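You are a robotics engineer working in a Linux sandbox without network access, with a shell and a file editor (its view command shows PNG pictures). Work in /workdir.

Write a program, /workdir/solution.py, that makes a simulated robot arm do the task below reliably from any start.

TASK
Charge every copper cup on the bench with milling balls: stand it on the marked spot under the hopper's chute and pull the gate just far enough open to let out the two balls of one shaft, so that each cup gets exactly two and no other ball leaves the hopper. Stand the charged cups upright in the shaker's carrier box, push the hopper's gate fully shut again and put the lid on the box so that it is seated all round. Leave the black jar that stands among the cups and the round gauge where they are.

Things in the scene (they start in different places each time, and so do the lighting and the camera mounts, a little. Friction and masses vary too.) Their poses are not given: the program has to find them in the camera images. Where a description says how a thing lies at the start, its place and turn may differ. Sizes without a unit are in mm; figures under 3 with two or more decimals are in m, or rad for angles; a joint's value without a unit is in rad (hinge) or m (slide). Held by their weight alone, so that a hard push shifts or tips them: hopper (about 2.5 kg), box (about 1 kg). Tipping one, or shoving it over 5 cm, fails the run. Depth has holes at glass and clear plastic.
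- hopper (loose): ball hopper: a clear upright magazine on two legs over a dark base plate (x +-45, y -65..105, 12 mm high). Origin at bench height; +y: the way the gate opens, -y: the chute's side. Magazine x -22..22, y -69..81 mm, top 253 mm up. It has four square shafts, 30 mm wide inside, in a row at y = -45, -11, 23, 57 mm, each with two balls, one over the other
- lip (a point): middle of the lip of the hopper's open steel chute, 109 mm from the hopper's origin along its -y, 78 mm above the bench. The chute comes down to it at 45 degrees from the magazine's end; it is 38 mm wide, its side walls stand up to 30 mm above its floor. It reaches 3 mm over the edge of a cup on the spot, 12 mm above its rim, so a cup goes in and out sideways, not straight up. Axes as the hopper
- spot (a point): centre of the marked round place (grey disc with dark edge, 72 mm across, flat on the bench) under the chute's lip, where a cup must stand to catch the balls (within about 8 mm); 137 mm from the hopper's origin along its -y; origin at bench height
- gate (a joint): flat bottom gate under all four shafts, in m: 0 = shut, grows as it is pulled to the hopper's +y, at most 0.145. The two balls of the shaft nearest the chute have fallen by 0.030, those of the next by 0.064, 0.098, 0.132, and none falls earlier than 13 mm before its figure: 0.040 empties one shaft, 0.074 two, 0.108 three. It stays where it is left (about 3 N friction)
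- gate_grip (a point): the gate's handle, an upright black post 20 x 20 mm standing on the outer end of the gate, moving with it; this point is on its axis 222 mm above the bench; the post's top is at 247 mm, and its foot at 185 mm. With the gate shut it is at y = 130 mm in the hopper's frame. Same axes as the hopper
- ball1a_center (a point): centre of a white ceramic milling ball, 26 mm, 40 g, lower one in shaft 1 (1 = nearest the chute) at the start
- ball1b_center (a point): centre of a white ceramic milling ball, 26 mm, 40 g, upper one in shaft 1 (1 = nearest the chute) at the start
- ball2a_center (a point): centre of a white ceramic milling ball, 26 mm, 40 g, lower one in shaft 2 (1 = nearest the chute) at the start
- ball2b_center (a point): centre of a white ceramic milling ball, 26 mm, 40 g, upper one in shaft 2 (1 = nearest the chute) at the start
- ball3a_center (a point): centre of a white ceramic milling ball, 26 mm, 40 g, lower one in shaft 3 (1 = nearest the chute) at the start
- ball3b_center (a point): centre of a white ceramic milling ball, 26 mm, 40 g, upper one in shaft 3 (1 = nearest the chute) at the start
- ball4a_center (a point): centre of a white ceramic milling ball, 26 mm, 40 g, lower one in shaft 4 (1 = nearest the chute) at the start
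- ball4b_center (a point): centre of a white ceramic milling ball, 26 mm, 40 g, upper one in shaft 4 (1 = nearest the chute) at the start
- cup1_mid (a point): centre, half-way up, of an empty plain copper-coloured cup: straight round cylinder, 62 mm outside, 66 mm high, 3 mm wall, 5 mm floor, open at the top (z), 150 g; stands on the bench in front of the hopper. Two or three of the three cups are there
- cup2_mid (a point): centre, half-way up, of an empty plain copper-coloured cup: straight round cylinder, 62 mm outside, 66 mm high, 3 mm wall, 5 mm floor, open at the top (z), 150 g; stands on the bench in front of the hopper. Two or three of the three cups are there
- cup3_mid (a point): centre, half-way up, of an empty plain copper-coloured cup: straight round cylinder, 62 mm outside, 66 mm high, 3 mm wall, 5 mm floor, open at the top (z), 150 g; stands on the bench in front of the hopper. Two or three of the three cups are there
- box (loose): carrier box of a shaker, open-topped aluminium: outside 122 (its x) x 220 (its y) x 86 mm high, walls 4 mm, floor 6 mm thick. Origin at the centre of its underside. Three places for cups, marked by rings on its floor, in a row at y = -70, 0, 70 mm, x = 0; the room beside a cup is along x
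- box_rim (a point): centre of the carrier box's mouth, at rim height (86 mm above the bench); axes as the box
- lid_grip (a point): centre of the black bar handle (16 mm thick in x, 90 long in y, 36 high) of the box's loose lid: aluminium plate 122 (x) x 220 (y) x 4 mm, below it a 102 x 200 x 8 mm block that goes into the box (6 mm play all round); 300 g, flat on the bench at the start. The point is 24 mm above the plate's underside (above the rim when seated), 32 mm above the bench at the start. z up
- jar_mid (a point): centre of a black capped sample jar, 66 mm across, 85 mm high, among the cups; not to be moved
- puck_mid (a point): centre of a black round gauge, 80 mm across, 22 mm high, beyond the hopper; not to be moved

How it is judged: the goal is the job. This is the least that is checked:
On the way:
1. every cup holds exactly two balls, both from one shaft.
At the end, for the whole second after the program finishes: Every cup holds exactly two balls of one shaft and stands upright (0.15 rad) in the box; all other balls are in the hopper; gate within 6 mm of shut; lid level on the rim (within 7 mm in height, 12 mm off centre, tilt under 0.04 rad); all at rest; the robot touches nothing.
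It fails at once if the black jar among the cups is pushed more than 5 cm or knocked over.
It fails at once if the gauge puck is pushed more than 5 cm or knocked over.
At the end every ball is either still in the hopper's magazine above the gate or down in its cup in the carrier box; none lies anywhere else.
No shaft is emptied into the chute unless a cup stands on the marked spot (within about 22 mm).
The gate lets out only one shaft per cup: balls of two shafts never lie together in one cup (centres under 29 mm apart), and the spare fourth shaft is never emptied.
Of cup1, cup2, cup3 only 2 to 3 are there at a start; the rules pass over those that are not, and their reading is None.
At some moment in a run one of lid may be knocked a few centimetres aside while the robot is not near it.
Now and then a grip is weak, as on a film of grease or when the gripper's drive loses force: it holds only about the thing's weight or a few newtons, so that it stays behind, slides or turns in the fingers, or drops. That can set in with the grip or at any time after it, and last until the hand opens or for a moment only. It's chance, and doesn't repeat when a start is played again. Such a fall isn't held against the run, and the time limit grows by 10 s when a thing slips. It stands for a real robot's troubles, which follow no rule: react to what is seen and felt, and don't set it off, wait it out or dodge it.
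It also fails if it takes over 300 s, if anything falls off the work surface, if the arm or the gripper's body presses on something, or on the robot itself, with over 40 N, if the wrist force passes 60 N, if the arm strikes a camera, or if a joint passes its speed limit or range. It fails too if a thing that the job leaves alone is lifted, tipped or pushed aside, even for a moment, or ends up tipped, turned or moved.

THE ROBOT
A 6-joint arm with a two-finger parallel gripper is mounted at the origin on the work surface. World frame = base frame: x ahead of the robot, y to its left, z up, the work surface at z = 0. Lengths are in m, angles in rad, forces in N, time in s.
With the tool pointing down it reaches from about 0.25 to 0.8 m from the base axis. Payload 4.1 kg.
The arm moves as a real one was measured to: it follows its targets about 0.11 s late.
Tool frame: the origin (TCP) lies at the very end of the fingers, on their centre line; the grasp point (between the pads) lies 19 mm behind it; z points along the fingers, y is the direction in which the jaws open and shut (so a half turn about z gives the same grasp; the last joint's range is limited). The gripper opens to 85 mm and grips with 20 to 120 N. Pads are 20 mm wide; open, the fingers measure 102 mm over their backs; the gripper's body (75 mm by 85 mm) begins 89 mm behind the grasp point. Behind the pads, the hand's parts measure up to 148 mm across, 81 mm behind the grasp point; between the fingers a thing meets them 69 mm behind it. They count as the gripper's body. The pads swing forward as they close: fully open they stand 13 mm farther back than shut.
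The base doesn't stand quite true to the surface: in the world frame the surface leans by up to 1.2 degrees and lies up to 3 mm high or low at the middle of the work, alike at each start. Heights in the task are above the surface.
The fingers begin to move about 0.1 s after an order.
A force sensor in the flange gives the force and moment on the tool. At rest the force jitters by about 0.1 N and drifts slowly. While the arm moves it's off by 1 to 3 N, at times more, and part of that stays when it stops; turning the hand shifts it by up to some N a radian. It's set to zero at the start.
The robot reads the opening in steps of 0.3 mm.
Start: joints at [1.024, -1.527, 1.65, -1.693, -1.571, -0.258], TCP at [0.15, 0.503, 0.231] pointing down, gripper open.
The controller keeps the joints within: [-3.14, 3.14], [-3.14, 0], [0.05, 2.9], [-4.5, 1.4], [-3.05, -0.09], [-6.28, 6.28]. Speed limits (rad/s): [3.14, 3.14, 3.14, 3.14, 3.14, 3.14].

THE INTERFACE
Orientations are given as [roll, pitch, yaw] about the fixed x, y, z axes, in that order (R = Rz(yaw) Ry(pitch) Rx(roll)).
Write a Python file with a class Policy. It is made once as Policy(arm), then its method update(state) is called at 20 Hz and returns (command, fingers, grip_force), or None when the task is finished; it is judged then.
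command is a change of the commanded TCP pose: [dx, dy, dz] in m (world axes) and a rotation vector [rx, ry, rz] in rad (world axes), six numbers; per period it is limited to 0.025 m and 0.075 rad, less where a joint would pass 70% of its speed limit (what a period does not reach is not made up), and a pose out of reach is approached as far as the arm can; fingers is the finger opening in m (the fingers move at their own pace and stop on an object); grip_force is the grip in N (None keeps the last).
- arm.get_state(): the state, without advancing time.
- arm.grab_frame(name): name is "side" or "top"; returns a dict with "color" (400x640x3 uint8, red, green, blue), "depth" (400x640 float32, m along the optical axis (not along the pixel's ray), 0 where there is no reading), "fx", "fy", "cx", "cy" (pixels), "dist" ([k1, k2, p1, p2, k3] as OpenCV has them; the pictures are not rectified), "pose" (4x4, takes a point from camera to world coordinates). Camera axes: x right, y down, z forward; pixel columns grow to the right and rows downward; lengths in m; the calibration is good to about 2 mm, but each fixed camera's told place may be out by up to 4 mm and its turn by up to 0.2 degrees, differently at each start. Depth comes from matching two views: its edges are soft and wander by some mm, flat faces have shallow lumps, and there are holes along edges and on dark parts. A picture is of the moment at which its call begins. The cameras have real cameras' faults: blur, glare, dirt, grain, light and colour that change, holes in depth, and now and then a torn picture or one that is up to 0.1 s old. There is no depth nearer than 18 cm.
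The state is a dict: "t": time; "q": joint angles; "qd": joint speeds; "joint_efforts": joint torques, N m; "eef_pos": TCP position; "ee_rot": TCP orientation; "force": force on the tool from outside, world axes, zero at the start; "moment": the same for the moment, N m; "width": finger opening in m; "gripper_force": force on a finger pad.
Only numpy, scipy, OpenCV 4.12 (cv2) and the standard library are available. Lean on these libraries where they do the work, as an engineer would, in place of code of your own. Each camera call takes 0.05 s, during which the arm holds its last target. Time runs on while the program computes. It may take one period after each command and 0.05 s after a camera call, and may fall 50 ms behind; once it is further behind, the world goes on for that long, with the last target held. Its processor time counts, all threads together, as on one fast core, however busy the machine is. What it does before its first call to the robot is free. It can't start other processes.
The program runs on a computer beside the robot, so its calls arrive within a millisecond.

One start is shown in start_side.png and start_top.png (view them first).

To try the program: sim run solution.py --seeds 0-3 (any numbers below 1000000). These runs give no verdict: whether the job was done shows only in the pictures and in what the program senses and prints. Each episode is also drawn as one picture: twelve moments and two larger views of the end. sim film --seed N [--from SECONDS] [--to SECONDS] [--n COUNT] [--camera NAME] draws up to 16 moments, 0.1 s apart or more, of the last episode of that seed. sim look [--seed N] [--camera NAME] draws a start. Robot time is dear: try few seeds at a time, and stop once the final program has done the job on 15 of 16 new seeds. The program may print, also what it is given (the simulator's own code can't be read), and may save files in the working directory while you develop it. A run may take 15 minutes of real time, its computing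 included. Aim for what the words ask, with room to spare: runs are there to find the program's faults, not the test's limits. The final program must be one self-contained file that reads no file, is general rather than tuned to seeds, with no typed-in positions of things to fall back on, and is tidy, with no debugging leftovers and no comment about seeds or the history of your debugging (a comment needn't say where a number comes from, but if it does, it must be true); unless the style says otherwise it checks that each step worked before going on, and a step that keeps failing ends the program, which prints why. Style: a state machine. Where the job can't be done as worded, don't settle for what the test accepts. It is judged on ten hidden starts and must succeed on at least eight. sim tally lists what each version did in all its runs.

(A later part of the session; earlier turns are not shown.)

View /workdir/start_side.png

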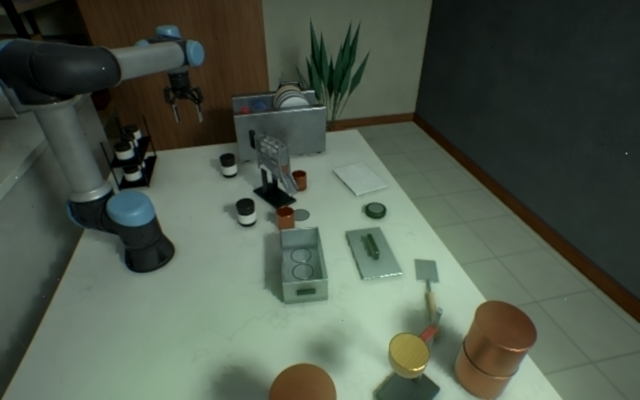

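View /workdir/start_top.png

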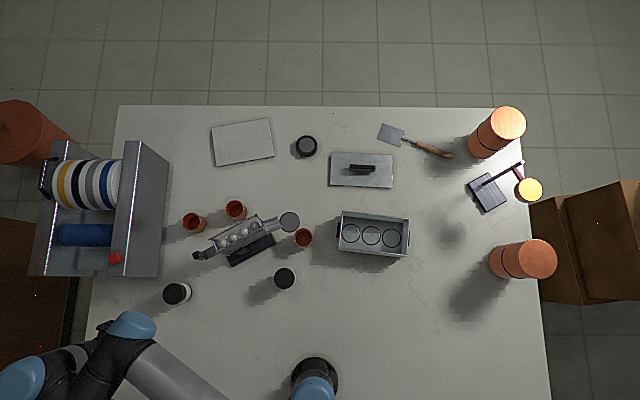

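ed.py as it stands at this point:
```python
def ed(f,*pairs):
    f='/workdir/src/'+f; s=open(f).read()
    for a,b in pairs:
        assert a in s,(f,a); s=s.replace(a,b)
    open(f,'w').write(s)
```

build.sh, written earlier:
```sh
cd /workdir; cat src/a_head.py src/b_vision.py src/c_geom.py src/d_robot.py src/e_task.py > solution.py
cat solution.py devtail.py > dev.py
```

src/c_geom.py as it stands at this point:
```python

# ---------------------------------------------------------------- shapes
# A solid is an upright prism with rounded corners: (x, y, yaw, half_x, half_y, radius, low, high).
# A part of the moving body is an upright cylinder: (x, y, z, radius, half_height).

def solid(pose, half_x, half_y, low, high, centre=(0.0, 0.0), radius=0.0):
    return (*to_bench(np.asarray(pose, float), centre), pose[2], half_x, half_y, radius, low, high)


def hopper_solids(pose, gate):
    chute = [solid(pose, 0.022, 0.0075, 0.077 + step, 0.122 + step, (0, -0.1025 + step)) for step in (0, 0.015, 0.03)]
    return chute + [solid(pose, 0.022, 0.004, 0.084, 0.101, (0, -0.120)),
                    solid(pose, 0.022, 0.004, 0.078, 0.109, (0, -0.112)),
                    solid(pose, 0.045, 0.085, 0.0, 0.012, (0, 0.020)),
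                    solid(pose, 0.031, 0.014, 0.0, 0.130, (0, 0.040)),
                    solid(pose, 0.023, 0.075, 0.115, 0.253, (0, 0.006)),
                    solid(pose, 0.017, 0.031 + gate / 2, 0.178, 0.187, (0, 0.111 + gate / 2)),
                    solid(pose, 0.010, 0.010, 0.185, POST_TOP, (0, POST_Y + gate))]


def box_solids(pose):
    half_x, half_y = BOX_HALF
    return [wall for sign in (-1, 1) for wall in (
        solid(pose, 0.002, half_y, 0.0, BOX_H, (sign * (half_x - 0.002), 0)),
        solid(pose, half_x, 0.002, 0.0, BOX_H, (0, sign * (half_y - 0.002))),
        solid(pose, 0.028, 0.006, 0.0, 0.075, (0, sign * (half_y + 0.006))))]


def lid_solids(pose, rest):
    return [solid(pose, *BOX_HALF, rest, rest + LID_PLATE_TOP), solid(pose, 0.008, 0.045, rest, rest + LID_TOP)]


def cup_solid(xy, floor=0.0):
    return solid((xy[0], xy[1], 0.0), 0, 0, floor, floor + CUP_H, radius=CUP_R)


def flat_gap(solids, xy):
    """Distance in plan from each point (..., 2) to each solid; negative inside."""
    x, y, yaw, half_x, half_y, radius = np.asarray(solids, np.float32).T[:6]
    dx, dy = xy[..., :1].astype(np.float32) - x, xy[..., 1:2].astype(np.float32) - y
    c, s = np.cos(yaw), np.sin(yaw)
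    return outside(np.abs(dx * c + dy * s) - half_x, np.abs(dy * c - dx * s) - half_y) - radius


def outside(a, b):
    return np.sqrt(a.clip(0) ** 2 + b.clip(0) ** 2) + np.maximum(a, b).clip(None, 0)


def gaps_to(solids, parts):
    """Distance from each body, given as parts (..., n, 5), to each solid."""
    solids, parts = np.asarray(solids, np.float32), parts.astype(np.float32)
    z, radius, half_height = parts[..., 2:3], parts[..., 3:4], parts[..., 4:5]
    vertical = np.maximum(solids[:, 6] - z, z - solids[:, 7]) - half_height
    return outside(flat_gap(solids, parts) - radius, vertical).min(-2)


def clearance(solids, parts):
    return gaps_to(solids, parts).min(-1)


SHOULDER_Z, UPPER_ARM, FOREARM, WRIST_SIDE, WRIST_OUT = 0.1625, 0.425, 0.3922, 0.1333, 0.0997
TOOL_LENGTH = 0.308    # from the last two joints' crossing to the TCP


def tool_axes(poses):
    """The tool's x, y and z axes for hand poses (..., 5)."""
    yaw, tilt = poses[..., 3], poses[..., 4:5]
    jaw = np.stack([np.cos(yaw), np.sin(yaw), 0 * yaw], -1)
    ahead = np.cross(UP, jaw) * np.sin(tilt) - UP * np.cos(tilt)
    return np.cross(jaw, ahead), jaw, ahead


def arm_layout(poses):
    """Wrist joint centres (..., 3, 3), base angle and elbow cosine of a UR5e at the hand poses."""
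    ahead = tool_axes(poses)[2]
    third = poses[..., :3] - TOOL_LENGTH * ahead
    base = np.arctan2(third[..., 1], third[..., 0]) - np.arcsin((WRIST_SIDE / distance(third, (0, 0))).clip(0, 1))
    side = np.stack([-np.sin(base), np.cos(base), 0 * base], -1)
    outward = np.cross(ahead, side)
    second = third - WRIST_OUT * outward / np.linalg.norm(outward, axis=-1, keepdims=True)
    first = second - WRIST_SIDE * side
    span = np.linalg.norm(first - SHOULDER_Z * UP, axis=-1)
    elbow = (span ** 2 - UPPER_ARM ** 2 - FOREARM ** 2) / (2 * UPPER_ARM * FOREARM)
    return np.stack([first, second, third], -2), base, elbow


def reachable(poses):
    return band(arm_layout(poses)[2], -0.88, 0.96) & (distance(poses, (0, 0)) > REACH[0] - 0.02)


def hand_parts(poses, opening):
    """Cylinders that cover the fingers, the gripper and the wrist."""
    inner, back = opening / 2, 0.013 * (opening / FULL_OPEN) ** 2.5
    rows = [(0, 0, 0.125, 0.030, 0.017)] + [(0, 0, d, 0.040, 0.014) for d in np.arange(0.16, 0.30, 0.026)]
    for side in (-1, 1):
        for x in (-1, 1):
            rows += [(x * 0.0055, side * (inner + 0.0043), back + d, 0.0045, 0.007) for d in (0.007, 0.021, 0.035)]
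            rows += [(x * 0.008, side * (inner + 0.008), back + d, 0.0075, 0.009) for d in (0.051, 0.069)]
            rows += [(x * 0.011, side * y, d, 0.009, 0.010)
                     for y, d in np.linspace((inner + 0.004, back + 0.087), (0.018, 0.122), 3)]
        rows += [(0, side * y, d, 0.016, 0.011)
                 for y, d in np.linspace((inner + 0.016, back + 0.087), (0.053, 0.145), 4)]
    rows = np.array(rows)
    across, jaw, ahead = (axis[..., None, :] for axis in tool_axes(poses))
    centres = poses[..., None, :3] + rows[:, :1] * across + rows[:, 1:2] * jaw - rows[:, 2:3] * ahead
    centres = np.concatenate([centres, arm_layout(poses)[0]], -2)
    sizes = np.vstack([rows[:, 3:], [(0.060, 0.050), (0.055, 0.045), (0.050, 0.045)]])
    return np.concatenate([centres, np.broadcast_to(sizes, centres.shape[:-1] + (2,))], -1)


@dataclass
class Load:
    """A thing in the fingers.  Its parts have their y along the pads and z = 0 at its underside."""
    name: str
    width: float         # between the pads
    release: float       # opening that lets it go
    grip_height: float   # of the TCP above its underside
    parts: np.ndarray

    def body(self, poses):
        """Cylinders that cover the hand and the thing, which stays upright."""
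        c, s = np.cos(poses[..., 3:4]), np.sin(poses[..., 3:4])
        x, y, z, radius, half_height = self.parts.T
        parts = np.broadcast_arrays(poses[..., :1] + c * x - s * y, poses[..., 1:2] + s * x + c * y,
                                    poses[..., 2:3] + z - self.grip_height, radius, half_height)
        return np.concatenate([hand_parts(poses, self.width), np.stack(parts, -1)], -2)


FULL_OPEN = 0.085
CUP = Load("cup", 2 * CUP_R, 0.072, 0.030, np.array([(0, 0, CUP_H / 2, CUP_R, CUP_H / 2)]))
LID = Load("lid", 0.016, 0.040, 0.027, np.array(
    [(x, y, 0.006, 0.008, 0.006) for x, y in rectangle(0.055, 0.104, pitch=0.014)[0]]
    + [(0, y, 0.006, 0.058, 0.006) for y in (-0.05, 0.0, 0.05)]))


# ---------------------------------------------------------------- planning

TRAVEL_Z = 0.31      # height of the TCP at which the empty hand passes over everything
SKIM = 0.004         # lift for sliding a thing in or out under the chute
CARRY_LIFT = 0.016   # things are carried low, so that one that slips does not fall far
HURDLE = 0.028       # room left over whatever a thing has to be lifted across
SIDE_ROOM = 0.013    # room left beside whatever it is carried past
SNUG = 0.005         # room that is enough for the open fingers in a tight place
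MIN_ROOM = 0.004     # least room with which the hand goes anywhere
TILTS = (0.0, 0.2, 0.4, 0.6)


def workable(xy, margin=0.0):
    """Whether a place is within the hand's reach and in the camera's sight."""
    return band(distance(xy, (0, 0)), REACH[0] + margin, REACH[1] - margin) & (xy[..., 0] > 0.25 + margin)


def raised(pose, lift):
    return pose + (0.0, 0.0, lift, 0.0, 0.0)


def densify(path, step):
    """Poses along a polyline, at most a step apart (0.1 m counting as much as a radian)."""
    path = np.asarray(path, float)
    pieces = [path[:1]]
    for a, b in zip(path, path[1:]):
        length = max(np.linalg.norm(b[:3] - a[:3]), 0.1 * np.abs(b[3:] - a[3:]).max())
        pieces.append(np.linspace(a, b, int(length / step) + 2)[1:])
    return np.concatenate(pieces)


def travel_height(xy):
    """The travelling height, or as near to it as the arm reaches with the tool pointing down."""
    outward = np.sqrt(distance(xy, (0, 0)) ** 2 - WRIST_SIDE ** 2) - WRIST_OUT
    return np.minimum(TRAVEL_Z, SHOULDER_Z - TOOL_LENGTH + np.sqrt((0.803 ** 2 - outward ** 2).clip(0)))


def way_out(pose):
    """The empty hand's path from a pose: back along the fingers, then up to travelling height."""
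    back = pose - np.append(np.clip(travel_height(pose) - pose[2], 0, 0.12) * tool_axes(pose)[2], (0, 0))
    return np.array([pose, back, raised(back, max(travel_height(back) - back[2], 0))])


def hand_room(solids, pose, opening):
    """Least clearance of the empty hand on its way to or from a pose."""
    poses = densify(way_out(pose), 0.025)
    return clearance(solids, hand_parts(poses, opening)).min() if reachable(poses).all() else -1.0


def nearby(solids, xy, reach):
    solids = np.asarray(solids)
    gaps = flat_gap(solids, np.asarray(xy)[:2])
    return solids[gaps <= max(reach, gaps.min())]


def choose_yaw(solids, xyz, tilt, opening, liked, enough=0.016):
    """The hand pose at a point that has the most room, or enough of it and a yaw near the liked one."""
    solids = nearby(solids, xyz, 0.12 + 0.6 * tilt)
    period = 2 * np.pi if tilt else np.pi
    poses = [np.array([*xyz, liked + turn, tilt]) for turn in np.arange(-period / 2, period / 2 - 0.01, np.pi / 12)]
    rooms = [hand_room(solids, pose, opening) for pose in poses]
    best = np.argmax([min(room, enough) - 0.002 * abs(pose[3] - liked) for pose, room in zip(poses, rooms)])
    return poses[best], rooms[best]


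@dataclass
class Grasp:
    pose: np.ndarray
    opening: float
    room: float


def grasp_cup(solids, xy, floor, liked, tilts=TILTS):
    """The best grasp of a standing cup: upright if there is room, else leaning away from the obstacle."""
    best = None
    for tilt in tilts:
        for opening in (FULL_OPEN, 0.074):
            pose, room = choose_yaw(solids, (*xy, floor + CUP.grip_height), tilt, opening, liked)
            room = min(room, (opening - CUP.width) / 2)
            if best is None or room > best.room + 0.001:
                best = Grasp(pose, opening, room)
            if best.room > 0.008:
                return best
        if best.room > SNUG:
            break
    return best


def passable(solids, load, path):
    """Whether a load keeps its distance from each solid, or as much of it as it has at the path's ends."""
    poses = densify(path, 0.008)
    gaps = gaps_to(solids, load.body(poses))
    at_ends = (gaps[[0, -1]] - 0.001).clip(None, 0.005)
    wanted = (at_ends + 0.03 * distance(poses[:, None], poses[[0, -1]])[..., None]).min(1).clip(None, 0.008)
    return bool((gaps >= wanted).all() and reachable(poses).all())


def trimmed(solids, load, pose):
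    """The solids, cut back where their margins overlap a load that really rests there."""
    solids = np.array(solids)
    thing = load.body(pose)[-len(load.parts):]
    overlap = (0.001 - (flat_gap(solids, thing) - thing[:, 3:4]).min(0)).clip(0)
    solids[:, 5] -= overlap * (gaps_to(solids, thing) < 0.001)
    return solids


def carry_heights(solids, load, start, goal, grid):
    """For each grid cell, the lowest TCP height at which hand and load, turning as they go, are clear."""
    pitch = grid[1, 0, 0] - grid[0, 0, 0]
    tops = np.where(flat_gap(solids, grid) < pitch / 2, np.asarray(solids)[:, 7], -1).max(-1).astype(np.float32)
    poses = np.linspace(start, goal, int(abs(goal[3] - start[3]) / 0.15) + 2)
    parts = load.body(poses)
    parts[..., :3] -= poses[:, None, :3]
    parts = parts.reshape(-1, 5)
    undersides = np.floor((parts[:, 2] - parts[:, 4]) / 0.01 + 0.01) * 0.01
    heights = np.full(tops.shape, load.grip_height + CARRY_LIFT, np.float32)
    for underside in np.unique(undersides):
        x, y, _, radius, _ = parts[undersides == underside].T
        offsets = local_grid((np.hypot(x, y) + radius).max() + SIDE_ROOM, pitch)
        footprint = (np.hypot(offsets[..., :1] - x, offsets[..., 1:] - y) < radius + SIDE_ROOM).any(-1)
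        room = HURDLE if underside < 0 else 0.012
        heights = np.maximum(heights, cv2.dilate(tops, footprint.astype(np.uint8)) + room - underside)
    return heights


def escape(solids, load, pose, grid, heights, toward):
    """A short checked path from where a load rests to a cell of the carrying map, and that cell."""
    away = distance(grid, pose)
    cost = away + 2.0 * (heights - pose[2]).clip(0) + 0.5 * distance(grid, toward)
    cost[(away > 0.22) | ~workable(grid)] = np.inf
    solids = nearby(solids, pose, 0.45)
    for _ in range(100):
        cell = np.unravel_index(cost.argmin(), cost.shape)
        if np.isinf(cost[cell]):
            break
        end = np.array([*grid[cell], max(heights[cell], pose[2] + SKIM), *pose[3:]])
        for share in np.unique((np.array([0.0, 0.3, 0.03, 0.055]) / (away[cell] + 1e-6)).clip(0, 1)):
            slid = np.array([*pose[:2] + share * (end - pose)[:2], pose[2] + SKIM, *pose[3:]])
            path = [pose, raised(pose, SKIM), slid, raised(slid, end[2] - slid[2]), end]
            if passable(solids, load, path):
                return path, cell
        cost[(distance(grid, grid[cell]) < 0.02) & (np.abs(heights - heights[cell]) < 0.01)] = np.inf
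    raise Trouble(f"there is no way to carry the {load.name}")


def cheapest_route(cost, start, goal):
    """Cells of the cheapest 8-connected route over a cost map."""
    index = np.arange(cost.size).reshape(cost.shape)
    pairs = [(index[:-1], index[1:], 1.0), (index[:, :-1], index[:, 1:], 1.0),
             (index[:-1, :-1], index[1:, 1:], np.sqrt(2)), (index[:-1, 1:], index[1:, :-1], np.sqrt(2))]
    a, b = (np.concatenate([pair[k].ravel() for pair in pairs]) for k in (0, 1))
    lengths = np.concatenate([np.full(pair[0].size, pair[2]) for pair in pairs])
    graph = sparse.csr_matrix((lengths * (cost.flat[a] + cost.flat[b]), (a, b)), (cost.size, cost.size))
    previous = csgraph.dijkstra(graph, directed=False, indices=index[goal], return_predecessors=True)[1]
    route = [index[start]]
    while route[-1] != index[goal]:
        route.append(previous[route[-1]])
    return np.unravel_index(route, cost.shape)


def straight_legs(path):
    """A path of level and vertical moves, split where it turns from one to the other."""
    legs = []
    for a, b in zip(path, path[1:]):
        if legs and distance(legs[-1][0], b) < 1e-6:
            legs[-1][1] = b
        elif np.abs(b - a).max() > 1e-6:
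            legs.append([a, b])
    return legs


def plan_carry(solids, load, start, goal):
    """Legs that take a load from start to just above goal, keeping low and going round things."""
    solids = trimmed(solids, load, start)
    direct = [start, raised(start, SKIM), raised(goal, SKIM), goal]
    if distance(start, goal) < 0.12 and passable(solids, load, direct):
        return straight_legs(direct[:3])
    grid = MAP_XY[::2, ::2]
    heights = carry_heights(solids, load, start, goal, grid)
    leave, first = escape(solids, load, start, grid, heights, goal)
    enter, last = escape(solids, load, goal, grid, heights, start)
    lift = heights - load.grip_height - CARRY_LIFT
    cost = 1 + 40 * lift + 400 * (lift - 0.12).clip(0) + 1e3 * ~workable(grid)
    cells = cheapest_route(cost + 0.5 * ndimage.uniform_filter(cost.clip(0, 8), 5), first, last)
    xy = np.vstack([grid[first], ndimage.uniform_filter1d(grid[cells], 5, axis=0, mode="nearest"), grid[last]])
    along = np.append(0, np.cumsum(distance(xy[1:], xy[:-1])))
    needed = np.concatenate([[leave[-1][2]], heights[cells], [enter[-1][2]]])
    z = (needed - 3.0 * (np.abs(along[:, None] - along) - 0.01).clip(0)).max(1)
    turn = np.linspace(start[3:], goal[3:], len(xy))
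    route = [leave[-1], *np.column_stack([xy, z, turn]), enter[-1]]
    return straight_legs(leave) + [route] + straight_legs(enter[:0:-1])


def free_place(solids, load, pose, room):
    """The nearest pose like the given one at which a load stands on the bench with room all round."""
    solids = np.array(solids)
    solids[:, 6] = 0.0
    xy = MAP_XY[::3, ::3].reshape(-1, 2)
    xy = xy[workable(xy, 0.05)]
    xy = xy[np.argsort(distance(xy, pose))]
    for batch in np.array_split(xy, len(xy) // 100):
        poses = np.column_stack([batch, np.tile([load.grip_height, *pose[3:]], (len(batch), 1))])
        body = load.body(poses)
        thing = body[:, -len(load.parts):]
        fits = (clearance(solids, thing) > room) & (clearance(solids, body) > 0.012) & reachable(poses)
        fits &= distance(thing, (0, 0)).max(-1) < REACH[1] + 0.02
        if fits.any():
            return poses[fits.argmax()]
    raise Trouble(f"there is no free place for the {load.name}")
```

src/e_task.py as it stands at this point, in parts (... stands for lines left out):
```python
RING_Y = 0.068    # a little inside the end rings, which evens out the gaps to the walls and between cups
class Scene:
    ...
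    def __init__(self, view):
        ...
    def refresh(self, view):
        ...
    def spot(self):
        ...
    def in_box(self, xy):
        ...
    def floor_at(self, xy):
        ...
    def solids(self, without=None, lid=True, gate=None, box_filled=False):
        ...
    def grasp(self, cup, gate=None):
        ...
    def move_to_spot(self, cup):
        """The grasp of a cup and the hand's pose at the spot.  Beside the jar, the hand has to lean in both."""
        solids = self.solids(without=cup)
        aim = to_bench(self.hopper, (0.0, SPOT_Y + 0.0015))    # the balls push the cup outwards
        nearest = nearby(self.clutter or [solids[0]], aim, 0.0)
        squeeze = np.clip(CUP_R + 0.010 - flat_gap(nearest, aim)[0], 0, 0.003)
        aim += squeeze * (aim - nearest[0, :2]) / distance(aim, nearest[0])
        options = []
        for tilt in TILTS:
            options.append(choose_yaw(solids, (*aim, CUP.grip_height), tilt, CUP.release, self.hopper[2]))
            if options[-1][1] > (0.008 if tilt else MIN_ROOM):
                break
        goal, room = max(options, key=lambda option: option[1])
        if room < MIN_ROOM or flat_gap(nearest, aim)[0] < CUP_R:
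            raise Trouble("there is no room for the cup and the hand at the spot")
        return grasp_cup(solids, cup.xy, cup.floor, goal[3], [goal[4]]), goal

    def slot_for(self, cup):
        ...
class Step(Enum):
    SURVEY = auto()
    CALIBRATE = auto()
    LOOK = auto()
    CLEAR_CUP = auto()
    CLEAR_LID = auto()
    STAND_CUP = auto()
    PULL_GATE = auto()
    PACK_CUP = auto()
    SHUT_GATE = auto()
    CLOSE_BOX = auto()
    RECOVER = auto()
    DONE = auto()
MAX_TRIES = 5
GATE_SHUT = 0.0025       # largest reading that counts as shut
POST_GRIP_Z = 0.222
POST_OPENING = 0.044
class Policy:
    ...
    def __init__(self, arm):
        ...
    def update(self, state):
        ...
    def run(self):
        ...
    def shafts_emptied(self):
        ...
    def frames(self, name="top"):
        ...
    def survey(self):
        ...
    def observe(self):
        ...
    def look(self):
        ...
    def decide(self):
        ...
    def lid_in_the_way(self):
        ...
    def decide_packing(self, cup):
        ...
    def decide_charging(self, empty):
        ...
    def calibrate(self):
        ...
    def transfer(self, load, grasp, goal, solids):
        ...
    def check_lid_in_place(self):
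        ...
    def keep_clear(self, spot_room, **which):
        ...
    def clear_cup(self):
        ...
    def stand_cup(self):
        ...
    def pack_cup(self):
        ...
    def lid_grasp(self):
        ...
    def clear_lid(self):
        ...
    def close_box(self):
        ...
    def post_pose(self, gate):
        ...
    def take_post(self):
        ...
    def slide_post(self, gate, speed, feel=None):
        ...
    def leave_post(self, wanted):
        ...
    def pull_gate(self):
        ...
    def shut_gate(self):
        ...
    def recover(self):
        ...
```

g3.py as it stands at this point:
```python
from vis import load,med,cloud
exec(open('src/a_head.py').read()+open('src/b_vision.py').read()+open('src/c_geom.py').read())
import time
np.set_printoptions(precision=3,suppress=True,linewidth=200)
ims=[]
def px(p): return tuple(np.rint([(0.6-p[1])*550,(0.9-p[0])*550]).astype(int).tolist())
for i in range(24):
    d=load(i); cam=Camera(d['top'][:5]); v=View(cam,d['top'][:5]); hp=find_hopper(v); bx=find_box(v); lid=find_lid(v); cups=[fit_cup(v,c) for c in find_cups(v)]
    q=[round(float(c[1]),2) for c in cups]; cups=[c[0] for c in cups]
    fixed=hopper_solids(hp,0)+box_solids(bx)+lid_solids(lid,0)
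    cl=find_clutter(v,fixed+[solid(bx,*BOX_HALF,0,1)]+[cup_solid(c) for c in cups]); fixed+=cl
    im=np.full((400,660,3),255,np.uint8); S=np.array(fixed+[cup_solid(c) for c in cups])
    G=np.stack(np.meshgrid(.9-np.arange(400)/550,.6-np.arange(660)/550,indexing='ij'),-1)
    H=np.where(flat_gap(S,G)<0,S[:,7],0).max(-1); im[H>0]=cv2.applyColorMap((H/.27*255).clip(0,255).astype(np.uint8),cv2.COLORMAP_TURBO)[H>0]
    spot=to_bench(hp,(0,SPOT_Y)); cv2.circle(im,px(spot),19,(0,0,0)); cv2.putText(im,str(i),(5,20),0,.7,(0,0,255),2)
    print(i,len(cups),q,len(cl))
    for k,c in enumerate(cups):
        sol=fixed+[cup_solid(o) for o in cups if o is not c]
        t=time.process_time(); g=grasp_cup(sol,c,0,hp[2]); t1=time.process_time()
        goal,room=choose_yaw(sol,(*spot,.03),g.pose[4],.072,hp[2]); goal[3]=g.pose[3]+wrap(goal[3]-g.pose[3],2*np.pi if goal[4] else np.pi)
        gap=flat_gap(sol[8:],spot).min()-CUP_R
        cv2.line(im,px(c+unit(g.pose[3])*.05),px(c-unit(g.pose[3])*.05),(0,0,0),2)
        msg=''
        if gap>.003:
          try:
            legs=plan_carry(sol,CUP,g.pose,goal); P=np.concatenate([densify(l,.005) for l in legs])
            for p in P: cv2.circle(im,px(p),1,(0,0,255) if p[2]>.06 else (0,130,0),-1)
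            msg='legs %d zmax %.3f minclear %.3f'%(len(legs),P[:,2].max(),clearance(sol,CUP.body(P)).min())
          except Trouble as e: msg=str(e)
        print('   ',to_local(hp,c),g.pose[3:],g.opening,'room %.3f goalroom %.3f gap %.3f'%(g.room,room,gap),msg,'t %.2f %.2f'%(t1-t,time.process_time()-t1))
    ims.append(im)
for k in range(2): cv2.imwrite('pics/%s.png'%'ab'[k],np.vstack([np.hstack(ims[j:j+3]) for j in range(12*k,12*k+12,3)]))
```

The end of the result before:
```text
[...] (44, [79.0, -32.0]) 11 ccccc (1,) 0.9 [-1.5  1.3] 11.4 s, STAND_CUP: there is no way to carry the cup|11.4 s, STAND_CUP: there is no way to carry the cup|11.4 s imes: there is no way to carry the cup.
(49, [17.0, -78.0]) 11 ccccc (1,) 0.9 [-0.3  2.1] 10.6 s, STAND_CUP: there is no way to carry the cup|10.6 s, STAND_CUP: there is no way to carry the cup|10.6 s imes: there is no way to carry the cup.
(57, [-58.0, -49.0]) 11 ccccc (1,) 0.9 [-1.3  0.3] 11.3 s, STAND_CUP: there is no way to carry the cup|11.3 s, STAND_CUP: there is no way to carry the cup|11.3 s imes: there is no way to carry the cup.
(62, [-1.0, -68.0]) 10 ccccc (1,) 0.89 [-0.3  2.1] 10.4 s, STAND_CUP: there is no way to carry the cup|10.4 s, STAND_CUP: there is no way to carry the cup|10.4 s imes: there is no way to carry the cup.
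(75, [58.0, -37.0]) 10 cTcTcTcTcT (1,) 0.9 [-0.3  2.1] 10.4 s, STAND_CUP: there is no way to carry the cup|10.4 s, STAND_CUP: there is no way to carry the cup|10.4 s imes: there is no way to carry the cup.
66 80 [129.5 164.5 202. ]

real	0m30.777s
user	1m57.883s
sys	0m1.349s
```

```bash
cd /workdir && python - <<'E'
from ed import ed
ed('c_geom.py',('''    """The hand pose at a point that has the most room, or enough of it and a yaw near the liked one."""
    solids = nearby(solids, xyz, 0.12 + 0.6 * tilt)
''','''    """The hand pose on a cup that has the most room, or enough of it and a yaw near the liked one."""
    solids = nearby(solids, xyz, 0.18 + 0.6 * tilt)
'''),
("""    best = np.argmax([min(room, enough) - 0.002 * abs(pose[3] - liked) for pose, room in zip(poses, rooms)])
    return poses[best], rooms[best]
""",'''    order = np.argsort([0.002 * abs(pose[3] - liked) - min(room, enough) for pose, room in zip(poses, rooms)])
    for index in order:
        if rooms[index] > MIN_ROOM and comes_free(solids, poses[index]):
            return poses[index], rooms[index]
    return poses[order[0]], min(rooms[order[0]], 0.0)


def comes_free(solids, pose):
    """Whether a cup held at a pose can be lifted out, straight or after a short slide."""
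    solids, start = trimmed(solids, CUP, pose), raised(pose, SKIM)
    slides = [start + (*(0.055 * normal), 0, 0, 0) for normal in circle(1.0, count=16)[1]]
    return any(passable(solids, CUP, [pose, start, slid, raised(slid, 0.07)]) for slid in [start] + slides)
'''))
ed('e_task.py',("(0.008 if tilt else MIN_ROOM)","SNUG"))
E
bash build.sh; export OMP_NUM_THREADS=1 OPENBLAS_NUM_THREADS=1; time NEAR=1 timeout 1500 python mock.py 0 80
```

```text
(0, [12.0, -71.0]) 11 ccccc (1,) 0.9 [-0.6  2.1] 11.1 s, STAND_CUP: there is no way to carry the cup|11.1 s, STAND_CUP: there is no way to carry the cup|11.1 s imes: there is no way to carry the cup.
(5, [-44.0, -55.0]) 11 ccccc (1,) 0.9 [-0.8  2.1] 11.4 s, STAND_CUP: there is no way to carry the cup|11.4 s, STAND_CUP: there is no way to carry the cup|11.4 s imes: there is no way to carry the cup.
(9, [-72.0, -41.0]) 10 ccccc (1,) 0.9 [-0.3  2.1] 10.4 s, STAND_CUP: there is no way to carry the cup|10.4 s, STAND_CUP: there is no way to carry the cup|10.4 s imes: there is no way to carry the cup.
(11, [-85.0, -26.0]) 106 ccccl (-0.0, 4, 'cup', array([ 0.5  ,  0.016,  0.026, -0.09 ,  0.   ])) 0.9 [-3.   2.5] Done: 2 cups charged and packed, gate shut, lid seated.| rged and packed, gate shut, lid seated.
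(16, [52.0, -41.0]) 11 cTcTcTcTcT (1,) 0.9 [-0.4  2.1] 10.7 s, STAND_CUP: there is no way to carry the cup|10.7 s, STAND_CUP: there is no way to carry the cup|10.7 s imes: there is no way to carry the cup.
(20, [16.0, -76.0]) 21 lccccc (1,) 0.9 [-0.4  2.1] 20.5 s, STAND_CUP: there is no way to carry the cup|20.5 s, STAND_CUP: there is no way to carry the cup|20.5 s imes: there is no way to carry the cup.
(25, [-71.0, -13.0]) 125 cTcTccTcTcl (0.0021, 4, 'cup', array([ 0.448, -0.09 ,  0.026,  0.495,  0.2  ])) 0.9 [-3.4  2.1] Done: 2 cups charged and packed, gate shut, lid seated.| rged and packed, gate shut, lid seated.
(28, [-51.0, -52.0]) 11 ccccc (1,) 0.9 [-0.3  2.1] 11.1 s, STAND_CUP: there is no way to carry the cup|11.1 s, STAND_CUP: there is no way to carry the cup|11.1 s imes: there is no way to carry the cup.
(33, [-2.0, -70.0]) 11 ccccc (1,) 0.9 [-1.6 -0. ] 11.2 s, STAND_CUP: there is no way to carry the cup|11.2 s, STAND_CUP: there is no way to carry the cup|11.2 s imes: there is no way to carry the cup.
(34, [68.0, -33.0]) 11  (1,) 0.9 [-0.9  0.7] 11.4 s, CALIBRATE: there is no room for the cup and the hand at the spot|11.4 s, LOOK: there is no room for th m for the cup and the hand at the spot.
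(38, [-90.0, 18.0]) 118 lccccl (-0.0, 4, 'cup', array([ 0.594, -0.034,  0.026, -2.565,  0.   ])) 0.9 [-2.8  2.1] Done: 2 cups charged and packed, gate shut, lid seated.| rged and packed, gate shut, lid seated.
(43, [-38.0, -61.0]) 10 ccccc (1,) 0.9 [-0.6  1.3] 10.0 s, STAND_CUP: there is no way to carry the cup|10.0 s, STAND_CUP: there is no way to carry the cup|10.0 s imes: there is no way to carry the cup.
(44, [79.0, -32.0]) 11 ccccc (1,) 0.9 [-1.5  1.3] 11.4 s, STAND_CUP: there is no way to carry the cup|11.4 s, STAND_CUP: there is no way to carry the cup|11.4 s imes: there is no way to carry the cup.
(46, [-69.0, -10.0]) 196 lcTcTccTcTccTcTcl (0.0022, 4, 'cup', array([ 0.483, -0.051,  0.026,  1.001,  0.2  ])) 0.9 [-3.4  2.1] Done: 3 cups charged and packed, gate shut, lid seated.| rged and packed, gate shut, lid seated.
(49, [17.0, -78.0]) 11 ccccc (1,) 0.9 [-0.3  2.1] 10.6 s, STAND_CUP: there is no way to carry the cup|10.6 s, STAND_CUP: there is no way to carry the cup|10.6 s imes: there is no way to carry the cup.
(57, [-58.0, -49.0]) 11 ccccc (1,) 0.9 [-1.3  0.3] 11.3 s, STAND_CUP: there is no way to carry the cup|11.3 s, STAND_CUP: there is no way to carry the cup|11.3 s imes: there is no way to carry the cup.
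(62, [-1.0, -68.0]) 10 ccccc (1,) 0.89 [-0.3  2.1] 10.4 s, STAND_CUP: there is no way to carry the cup|10.4 s, STAND_CUP: there is no way to carry the cup|10.4 s imes: there is no way to carry the cup.
(75, [58.0, -37.0]) 10 cTcTcTcTcT (1,) 0.9 [-0.3  2.1] 10.4 s, STAND_CUP: there is no way to carry the cup|10.4 s, STAND_CUP: there is no way to carry the cup|10.4 s imes: there is no way to carry the cup.
66 80 [128.  161.8 196. ]

real	0m32.491s
user	2m5.092s
sys	0m1.290s
```

```bash
cd /workdir && python - <<'E'
from ed import ed
s=open('src/c_geom.py').read()
a=s.index("def comes_free"); b=s.index("@dataclass\nclass Grasp")
old=s[a:b]
ed('c_geom.py',(old,'''def ways_free(solids, load, pose):
    """The places to which a load held at a pose can be slid and then lifted out, no slide at all first."""
    solids, start = trimmed(solids, load, pose), raised(pose, SKIM)
    slides = [start + (*(0.055 * normal), 0, 0, 0) for normal in circle(1.0, count=16)[1]]
    return (slid for slid in [start] + slides if passable(solids, load, [pose, start, slid, raised(slid, 0.07)]))


'''),
("comes_free(solids, poses[index])","next(ways_free(solids, CUP, poses[index]), None) is not None"),
('''def escape(solids, load, pose, grid, heights, toward):
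    """A short checked path from where a load rests to a cell of the carrying map, and that cell."""
    away''','''def escape(solids, load, pose, grid, heights, toward):
    """A short checked path from where a load rests to a cell of the carrying map, and that cell."""
    solids = nearby(solids, pose, 0.45)
    found = straight_escape(solids, load, pose, grid, heights, toward)
    if found:
        return found
    for slid in ways_free(solids, load, pose):
        found = straight_escape(solids, load, raised(slid, -SKIM), grid, heights, toward)
        if found:
            return [pose, raised(pose, SKIM)] + found[0][1:], found[1]
    raise Trouble(f"there is no way to carry the {load.name}")


def straight_escape(solids, load, pose, grid, heights, toward):
    """An escape that keeps to one direction; None if none is found."""
    away'''),
("""    solids = nearby(solids, pose, 0.45)
    for _ in range(100):""","""    for _ in range(100):"""),
("""< 0.01)] = np.inf
    raise Trouble(f"there is no way to carry the {load.name}")
""","""< 0.01)] = np.inf
    return None
"""))
E
bash build.sh; export OMP_NUM_THREADS=1 OPENBLAS_NUM_THREADS=1; time NEAR=1 timeout 1500 python mock.py 0 200
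```

```text
(0, [12.0, -71.0]) 11 ccccc (1,) 0.9 [-0.6  2.1] 11.1 s, STAND_CUP: there is no way to carry the cup|11.1 s, STAND_CUP: there is no way to carry the cup|11.1 s imes: there is no way to carry the cup.
(5, [-44.0, -55.0]) 11 ccccc (1,) 0.9 [-0.8  2.1] 11.4 s, STAND_CUP: there is no way to carry the cup|11.4 s, STAND_CUP: there is no way to carry the cup|11.4 s imes: there is no way to carry the cup.
(9, [-72.0, -41.0]) 10 ccccc (1,) 0.9 [-0.3  2.1] 10.4 s, STAND_CUP: there is no way to carry the cup|10.4 s, STAND_CUP: there is no way to carry the cup|10.4 s imes: there is no way to carry the cup.
(11, [-85.0, -26.0]) 106 ccccl (-0.0, 4, 'cup', array([ 0.5  ,  0.016,  0.026, -0.09 ,  0.   ])) 0.9 [-3.   2.5] Done: 2 cups charged and packed, gate shut, lid seated.| rged and packed, gate shut, lid seated.
(16, [52.0, -41.0]) 11 cTcTcTcTcT (1,) 0.9 [-0.4  2.1] 10.7 s, STAND_CUP: there is no way to carry the cup|10.7 s, STAND_CUP: there is no way to carry the cup|10.7 s imes: there is no way to carry the cup.
(20, [16.0, -76.0]) 21 lccccc (1,) 0.9 [-0.4  2.1] 20.5 s, STAND_CUP: there is no way to carry the cup|20.5 s, STAND_CUP: there is no way to carry the cup|20.5 s imes: there is no way to carry the cup.
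(25, [-71.0, -13.0]) 125 cTcTccTcTcl (0.0021, 4, 'cup', array([ 0.448, -0.09 ,  0.026,  0.495,  0.2  ])) 0.9 [-3.4  2.1] Done: 2 cups charged and packed, gate shut, lid seated.| rged and packed, gate shut, lid seated.
(28, [-51.0, -52.0]) 11 ccccc (1,) 0.9 [-0.3  2.1] 11.1 s, STAND_CUP: there is no way to carry the cup|11.1 s, STAND_CUP: there is no way to carry the cup|11.1 s imes: there is no way to carry the cup.
(33, [-2.0, -70.0]) 11 ccccc (1,) 0.9 [-1.6 -0. ] 11.2 s, STAND_CUP: there is no way to carry the cup|11.2 s, STAND_CUP: there is no way to carry the cup|11.2 s imes: there is no way to carry the cup.
(34, [68.0, -33.0]) 11  (1,) 0.9 [-0.9  0.7] 11.4 s, CALIBRATE: there is no room for the cup and the hand at the spot|11.4 s, LOOK: there is no room for th m for the cup and the hand at the spot.
(38, [-90.0, 18.0]) 118 lccccl (-0.0, 4, 'cup', array([ 0.594, -0.034,  0.026, -2.565,  0.   ])) 0.9 [-2.8  2.1] Done: 2 cups charged and packed, gate shut, lid seated.| rged and packed, gate shut, lid seated.
(43, [-38.0, -61.0]) 10 ccccc (1,) 0.9 [-0.6  1.3] 10.0 s, STAND_CUP: there is no way to carry the cup|10.0 s, STAND_CUP: there is no way to carry the cup|10.0 s imes: there is no way to carry the cup.
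(44, [79.0, -32.0]) 11 ccccc (1,) 0.9 [-1.5  1.3] 11.4 s, STAND_CUP: there is no way to carry the cup|11.4 s, STAND_CUP: there is no way to carry the cup|11.4 s imes: there is no way to carry the cup.
(46, [-69.0, -10.0]) 196 lcTcTccTcTccTcTcl (0.0022, 4, 'cup', array([ 0.483, -0.051,  0.026,  1.001,  0.2  ])) 0.9 [-3.4  2.1] Done: 3 cups charged and packed, gate shut, lid seated.| rged and packed, gate shut, lid seated.
(49, [17.0, -78.0]) 108 ccccl (-0.0156, 24, 'cup', array([ 5.540e-01, -3.000e-03,  3.400e-02, -3.221e+00,  0.000e+00])) 0.9 [-0.3  2.5] Done: 2 cups charged and packed, gate shut, lid seated.| rged and packed, gate shut, lid seated.
(57, [-58.0, -49.0]) 11 ccccc (1,) 0.9 [-1.3  0.3] 11.3 s, STAND_CUP: there is no way to carry the cup|11.3 s, STAND_CUP: there is no way to carry the cup|11.3 s imes: there is no way to carry the cup.
(62, [-1.0, -68.0]) 29 cccccc (-0.0166, 24, 'cup', array([ 0.394, -0.034,  0.034, -3.549,  0.   ])) 0.9 [-0.3  2.8] 29.0 s, PACK_CUP: there is no way to carry the cup|29.0 s, PACK_CUP: there is no way to carry the cup|29.0 s,  imes: there is no way to carry the cup.
(75, [58.0, -37.0]) 10 cTcTcTcTcT (1,) 0.9 [-0.3  2.1] 10.4 s, STAND_CUP: there is no way to carry the cup|10.4 s, STAND_CUP: there is no way to carry the cup|10.4 s imes: there is no way to carry the cup.
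(80, [-2.0, -71.0]) 20 cTccccc (0.0195, 8, 'cup', array([ 0.548,  0.358,  0.046, -2.294,  0.2  ])) 0.9 [-1.1  1.6] 20.5 s, STAND_CUP: there is no way to carry the cup|20.5 s, STAND_CUP: there is no way to carry the cup|20.5 s imes: there is no way to carry the cup.
(81, [-37.0, -63.0]) 11 ccccc (1,) 0.9 [-0.3  2.1] 10.9 s, STAND_CUP: there is no way to carry the cup|10.9 s, STAND_CUP: there is no way to carry the cup|10.9 s imes: there is no way to carry the cup.
(85, [-82.0, -32.0]) 21 lccccc (0.0287, 24, 'lid', array([ 0.678, -0.177,  0.031, -1.623,  0.   ])) 0.9 [-1.3  2.1] 20.5 s, STAND_CUP: there is no way to carry the cup|20.5 s, STAND_CUP: there is no way to carry the cup|20.5 s imes: there is no way to carry the cup.
(86, [-65.0, -14.0]) 11  (1,) 0.9 [-0.5  2.1] 11.1 s, CALIBRATE: there is no room for the cup and the hand at the spot|11.1 s, LOOK: there is no room for th m for the cup and the hand at the spot.
(87, [1.0, -87.0]) 143 ccccccl (0.0005, 24, 'cup', array([ 0.473,  0.064,  0.046, -3.485,  0.   ])) 0.9 [-2.8  2.8] Done: 3 cups charged and packed, gate shut, lid seated.| rged and packed, gate shut, lid seated.
(88, [-8.0, -66.0]) 11 ccccc (1,) 0.9 [-0.3  2.1] 10.6 s, STAND_CUP: there is no way to carry the cup|10.6 s, STAND_CUP: there is no way to carry the cup|10.6 s imes: there is no way to carry the cup.
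(96, [-91.0, -12.0]) 121 lccccl (-0.0, 4, 'cup', array([ 0.547,  0.032,  0.026, -3.576,  0.   ])) 0.9 [-0.5  2.9] Done: 2 cups charged and packed, gate shut, lid seated.| rged and packed, gate shut, lid seated.
(97, [-72.0, -10.0]) 196 lcTcTccTcTccTcTcl (0.0022, 4, 'cup', array([0.548, 0.01 , 0.026, 1.245, 0.2  ])) 0.9 [-3.4  2.1] Done: 3 cups charged and packed, gate shut, lid seated.| rged and packed, gate shut, lid seated.
(98, [-61.0, -52.0]) 33 cccccc (0.0064, 0, 'cup', array([ 0.4  , -0.01 ,  0.026, -3.59 ,  0.   ])) 0.9 [-0.3  2.9] 32.5 s, PACK_CUP: there is no way to carry the cup|32.5 s, PACK_CUP: there is no way to carry the cup|32.5 s,  imes: there is no way to carry the cup.
(99, [-53.0, -54.0]) 21 lccccc (1,) 0.9 [-1.5  2.1] 21.4 s, STAND_CUP: there is no way to carry the cup|21.4 s, STAND_CUP: there is no way to carry the cup|21.4 s imes: there is no way to carry the cup.
(107, [-90.0, -16.0]) 139 lccTcccTcl (-0.0, 4, 'cup', array([ 0.593,  0.01 ,  0.026, -0.209,  0.   ])) 0.9 [-3.5  2.1] Done: 2 cups charged and packed, gate shut, lid seated.| rged and packed, gate shut, lid seated.
(108, [-57.0, -34.0]) 34 cTcTcTcTcTcT (0.0031, 0, 'cup', array([0.516, 0.006, 0.034, 0.906, 0.6  ])) 0.9 [-3.2  0.5] 33.8 s, CLEAR_CUP: there is no way to carry the cup|33.8 s, CLEAR_CUP: there is no way to carry the cup|33.8 s imes: there is no way to carry the cup.
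(112, [-63.0, -43.0]) 12 ccccc (1,) 0.9 [-0.9  0.6] 11.5 s, STAND_CUP: there is no way to carry the cup|11.5 s, STAND_CUP: there is no way to carry the cup|11.5 s imes: there is no way to carry the cup.
(116, [-48.0, -48.0]) 12 cTcTcTcTcT (1,) 0.9 [-0.8  2.1] 11.8 s, STAND_CUP: there is no way to carry the cup|11.8 s, STAND_CUP: there is no way to carry the cup|11.8 s imes: there is no way to carry the cup.
(120, [65.0, -40.0]) 11 ccccc (1,) 0.9 [-1.4  0.8] 10.7 s, STAND_CUP: there is no way to carry the cup|10.7 s, STAND_CUP: there is no way to carry the cup|10.7 s imes: there is no way to carry the cup.
(121, [-65.0, -35.0]) 141 cTcTccTcTcl (0.0019, 0, 'cup', array([0.575, 0.02 , 0.034, 1.464, 0.4  ])) 0.9 [-3.5  2.1] Done: 2 cups charged and packed, gate shut, lid seated.| rged and packed, gate shut, lid seated.
(126, [-88.0, -14.0]) 163 ccTcccTcccTcl (-0.0, 4, 'cup', array([ 0.475, -0.073,  0.026, -0.235,  0.   ])) 0.9 [-3.5  2.1] Done: 3 cups charged and packed, gate shut, lid seated.| rged and packed, gate shut, lid seated.
(127, [89.0, -34.0]) 33 cccccc (0.0064, 0, 'cup', array([ 0.437, -0.047,  0.026, -3.332,  0.   ])) 0.9 [-1.   2.6] 33.4 s, PACK_CUP: there is no way to carry the cup|33.4 s, PACK_CUP: there is no way to carry the cup|33.4 s,  imes: there is no way to carry the cup.
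(130, [-71.0, -37.0]) 11 ccccc (1,) 0.9 [-0.3  2.1] 10.8 s, STAND_CUP: there is no way to carry the cup|10.8 s, STAND_CUP: there is no way to carry the cup|10.8 s imes: there is no way to carry the cup.
(134, [-60.0, -46.0]) 21 cccccc (1,) 0.9 [-2.7  2.1] 21.1 s, STAND_CUP: there is no way to carry the cup|21.1 s, STAND_CUP: there is no way to carry the cup|21.1 s imes: there is no way to carry the cup.
(145, [-88.0, -19.0]) 11 ccccc (1,) 0.9 [-0.7  2.1] 11.1 s, STAND_CUP: there is no way to carry the cup|11.1 s, STAND_CUP: there is no way to carry the cup|11.1 s imes: there is no way to carry the cup.
(150, [18.0, -74.0]) 12 ccccc (1,) 0.9 [-0.7  2.1] 11.9 s, STAND_CUP: there is no way to carry the cup|11.9 s, STAND_CUP: there is no way to carry the cup|11.9 s imes: there is no way to carry the cup.
(151, [-70.0, -44.0]) 20 lccccc (1,) 0.9 [-1.   2.1] 20.4 s, STAND_CUP: there is no way to carry the cup|20.4 s, STAND_CUP: there is no way to carry the cup|20.4 s imes: there is no way to carry the cup.
(152, [8.0, -70.0]) 30 cccccc (-0.0128, 24, 'cup', array([ 0.382, -0.04 ,  0.034, -3.632,  0.   ])) 0.9 [-0.6  2.9] 30.0 s, PACK_CUP: there is no way to carry the cup|30.0 s, PACK_CUP: there is no way to carry the cup|30.0 s,  imes: there is no way to carry the cup.
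(153, [-70.0, -10.0]) 125 cTcTccTcTcl (0.0022, 4, 'cup', array([0.54 , 0.033, 0.026, 0.714, 0.2  ])) 0.9 [-3.6  2.1] Done: 2 cups charged and packed, gate shut, lid seated.| rged and packed, gate shut, lid seated.
(155, [-44.0, -59.0]) 10 ccccc (1,) 0.9 [-0.3  2.1] 10.4 s, STAND_CUP: there is no way to carry the cup|10.4 s, STAND_CUP: there is no way to carry the cup|10.4 s imes: there is no way to carry the cup.
(157, [-56.0, -52.0]) 140 ccccccl (-0.0169, 24, 'cup', array([ 0.437,  0.095,  0.046, -0.339,  0.   ])) 0.9 [-3.   2.8] Done: 3 cups charged and packed, gate shut, lid seated.| rged and packed, gate shut, lid seated.
(160, [-24.0, -66.0]) 11 ccccc (1,) 0.9 [-1.1  0.5] 11.3 s, STAND_CUP: there is no way to carry the cup|11.3 s, STAND_CUP: there is no way to carry the cup|11.3 s imes: there is no way to carry the cup.
(163, [-62.0, -38.0]) 180 cTcTccTcTccTcTcl (-0.0143, 24, 'cup', array([0.516, 0.107, 0.034, 0.053, 0.2  ])) 0.9 [-3.   2.1] Done: 3 cups charged and packed, gate shut, lid seated.| rged and packed, gate shut, lid seated.
(164, [-91.0, -10.0]) 101 ccccl (-0.0, 4, 'cup', array([ 0.45 , -0.016,  0.026, -3.514,  0.   ])) 0.9 [-3.1  2.8] Done: 2 cups charged and packed, gate shut, lid seated.| rged and packed, gate shut, lid seated.
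(165, [-77.0, -50.0]) 149 ccccccl (-0.0104, 3, 'cup', array([ 0.55 ,  0.018,  0.034, -0.344,  0.   ])) 0.9 [-3.   2.3] Done: 3 cups charged and packed, gate shut, lid seated.| rged and packed, gate shut, lid seated.
(173, [69.0, -43.0]) 12 ccccc (1,) 0.9 [-0.9  2.1] 11.6 s, STAND_CUP: there is no way to carry the cup|11.6 s, STAND_CUP: there is no way to carry the cup|11.6 s imes: there is no way to carry the cup.
(174, [-69.0, -30.0]) 12  (1,) 0.9 [-0.8  2.1] 11.5 s, CALIBRATE: there is no room for the cup and the hand at the spot|11.5 s, LOOK: there is no room for th m for the cup and the hand at the spot.
(177, [-24.0, -68.0]) 11 ccccc (1,) 0.9 [-1.8  0.8] 10.9 s, STAND_CUP: there is no way to carry the cup|10.9 s, STAND_CUP: there is no way to carry the cup|10.9 s imes: there is no way to carry the cup.
(189, [-74.0, -36.0]) 21 lccccc (0.0705, 22, 'lid', array([ 0.652, -0.204,  0.023, -2.094,  0.   ])) 0.9 [-0.8  2.1] 20.6 s, STAND_CUP: there is no way to carry the cup|20.6 s, STAND_CUP: there is no way to carry the cup|20.6 s imes: there is no way to carry the cup.
(193, [-89.0, 22.0]) 119 lccccl (-0.0, 4, 'cup', array([ 0.596, -0.034,  0.026, -2.585,  0.   ])) 0.9 [-2.9  2.1] Done: 2 cups charged and packed, gate shut, lid seated.| rged and packed, gate shut, lid seated.
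163 200 [125.  172.3 196. ]

real	1m37.998s
user	6m24.177s
sys	0m3.424s
```

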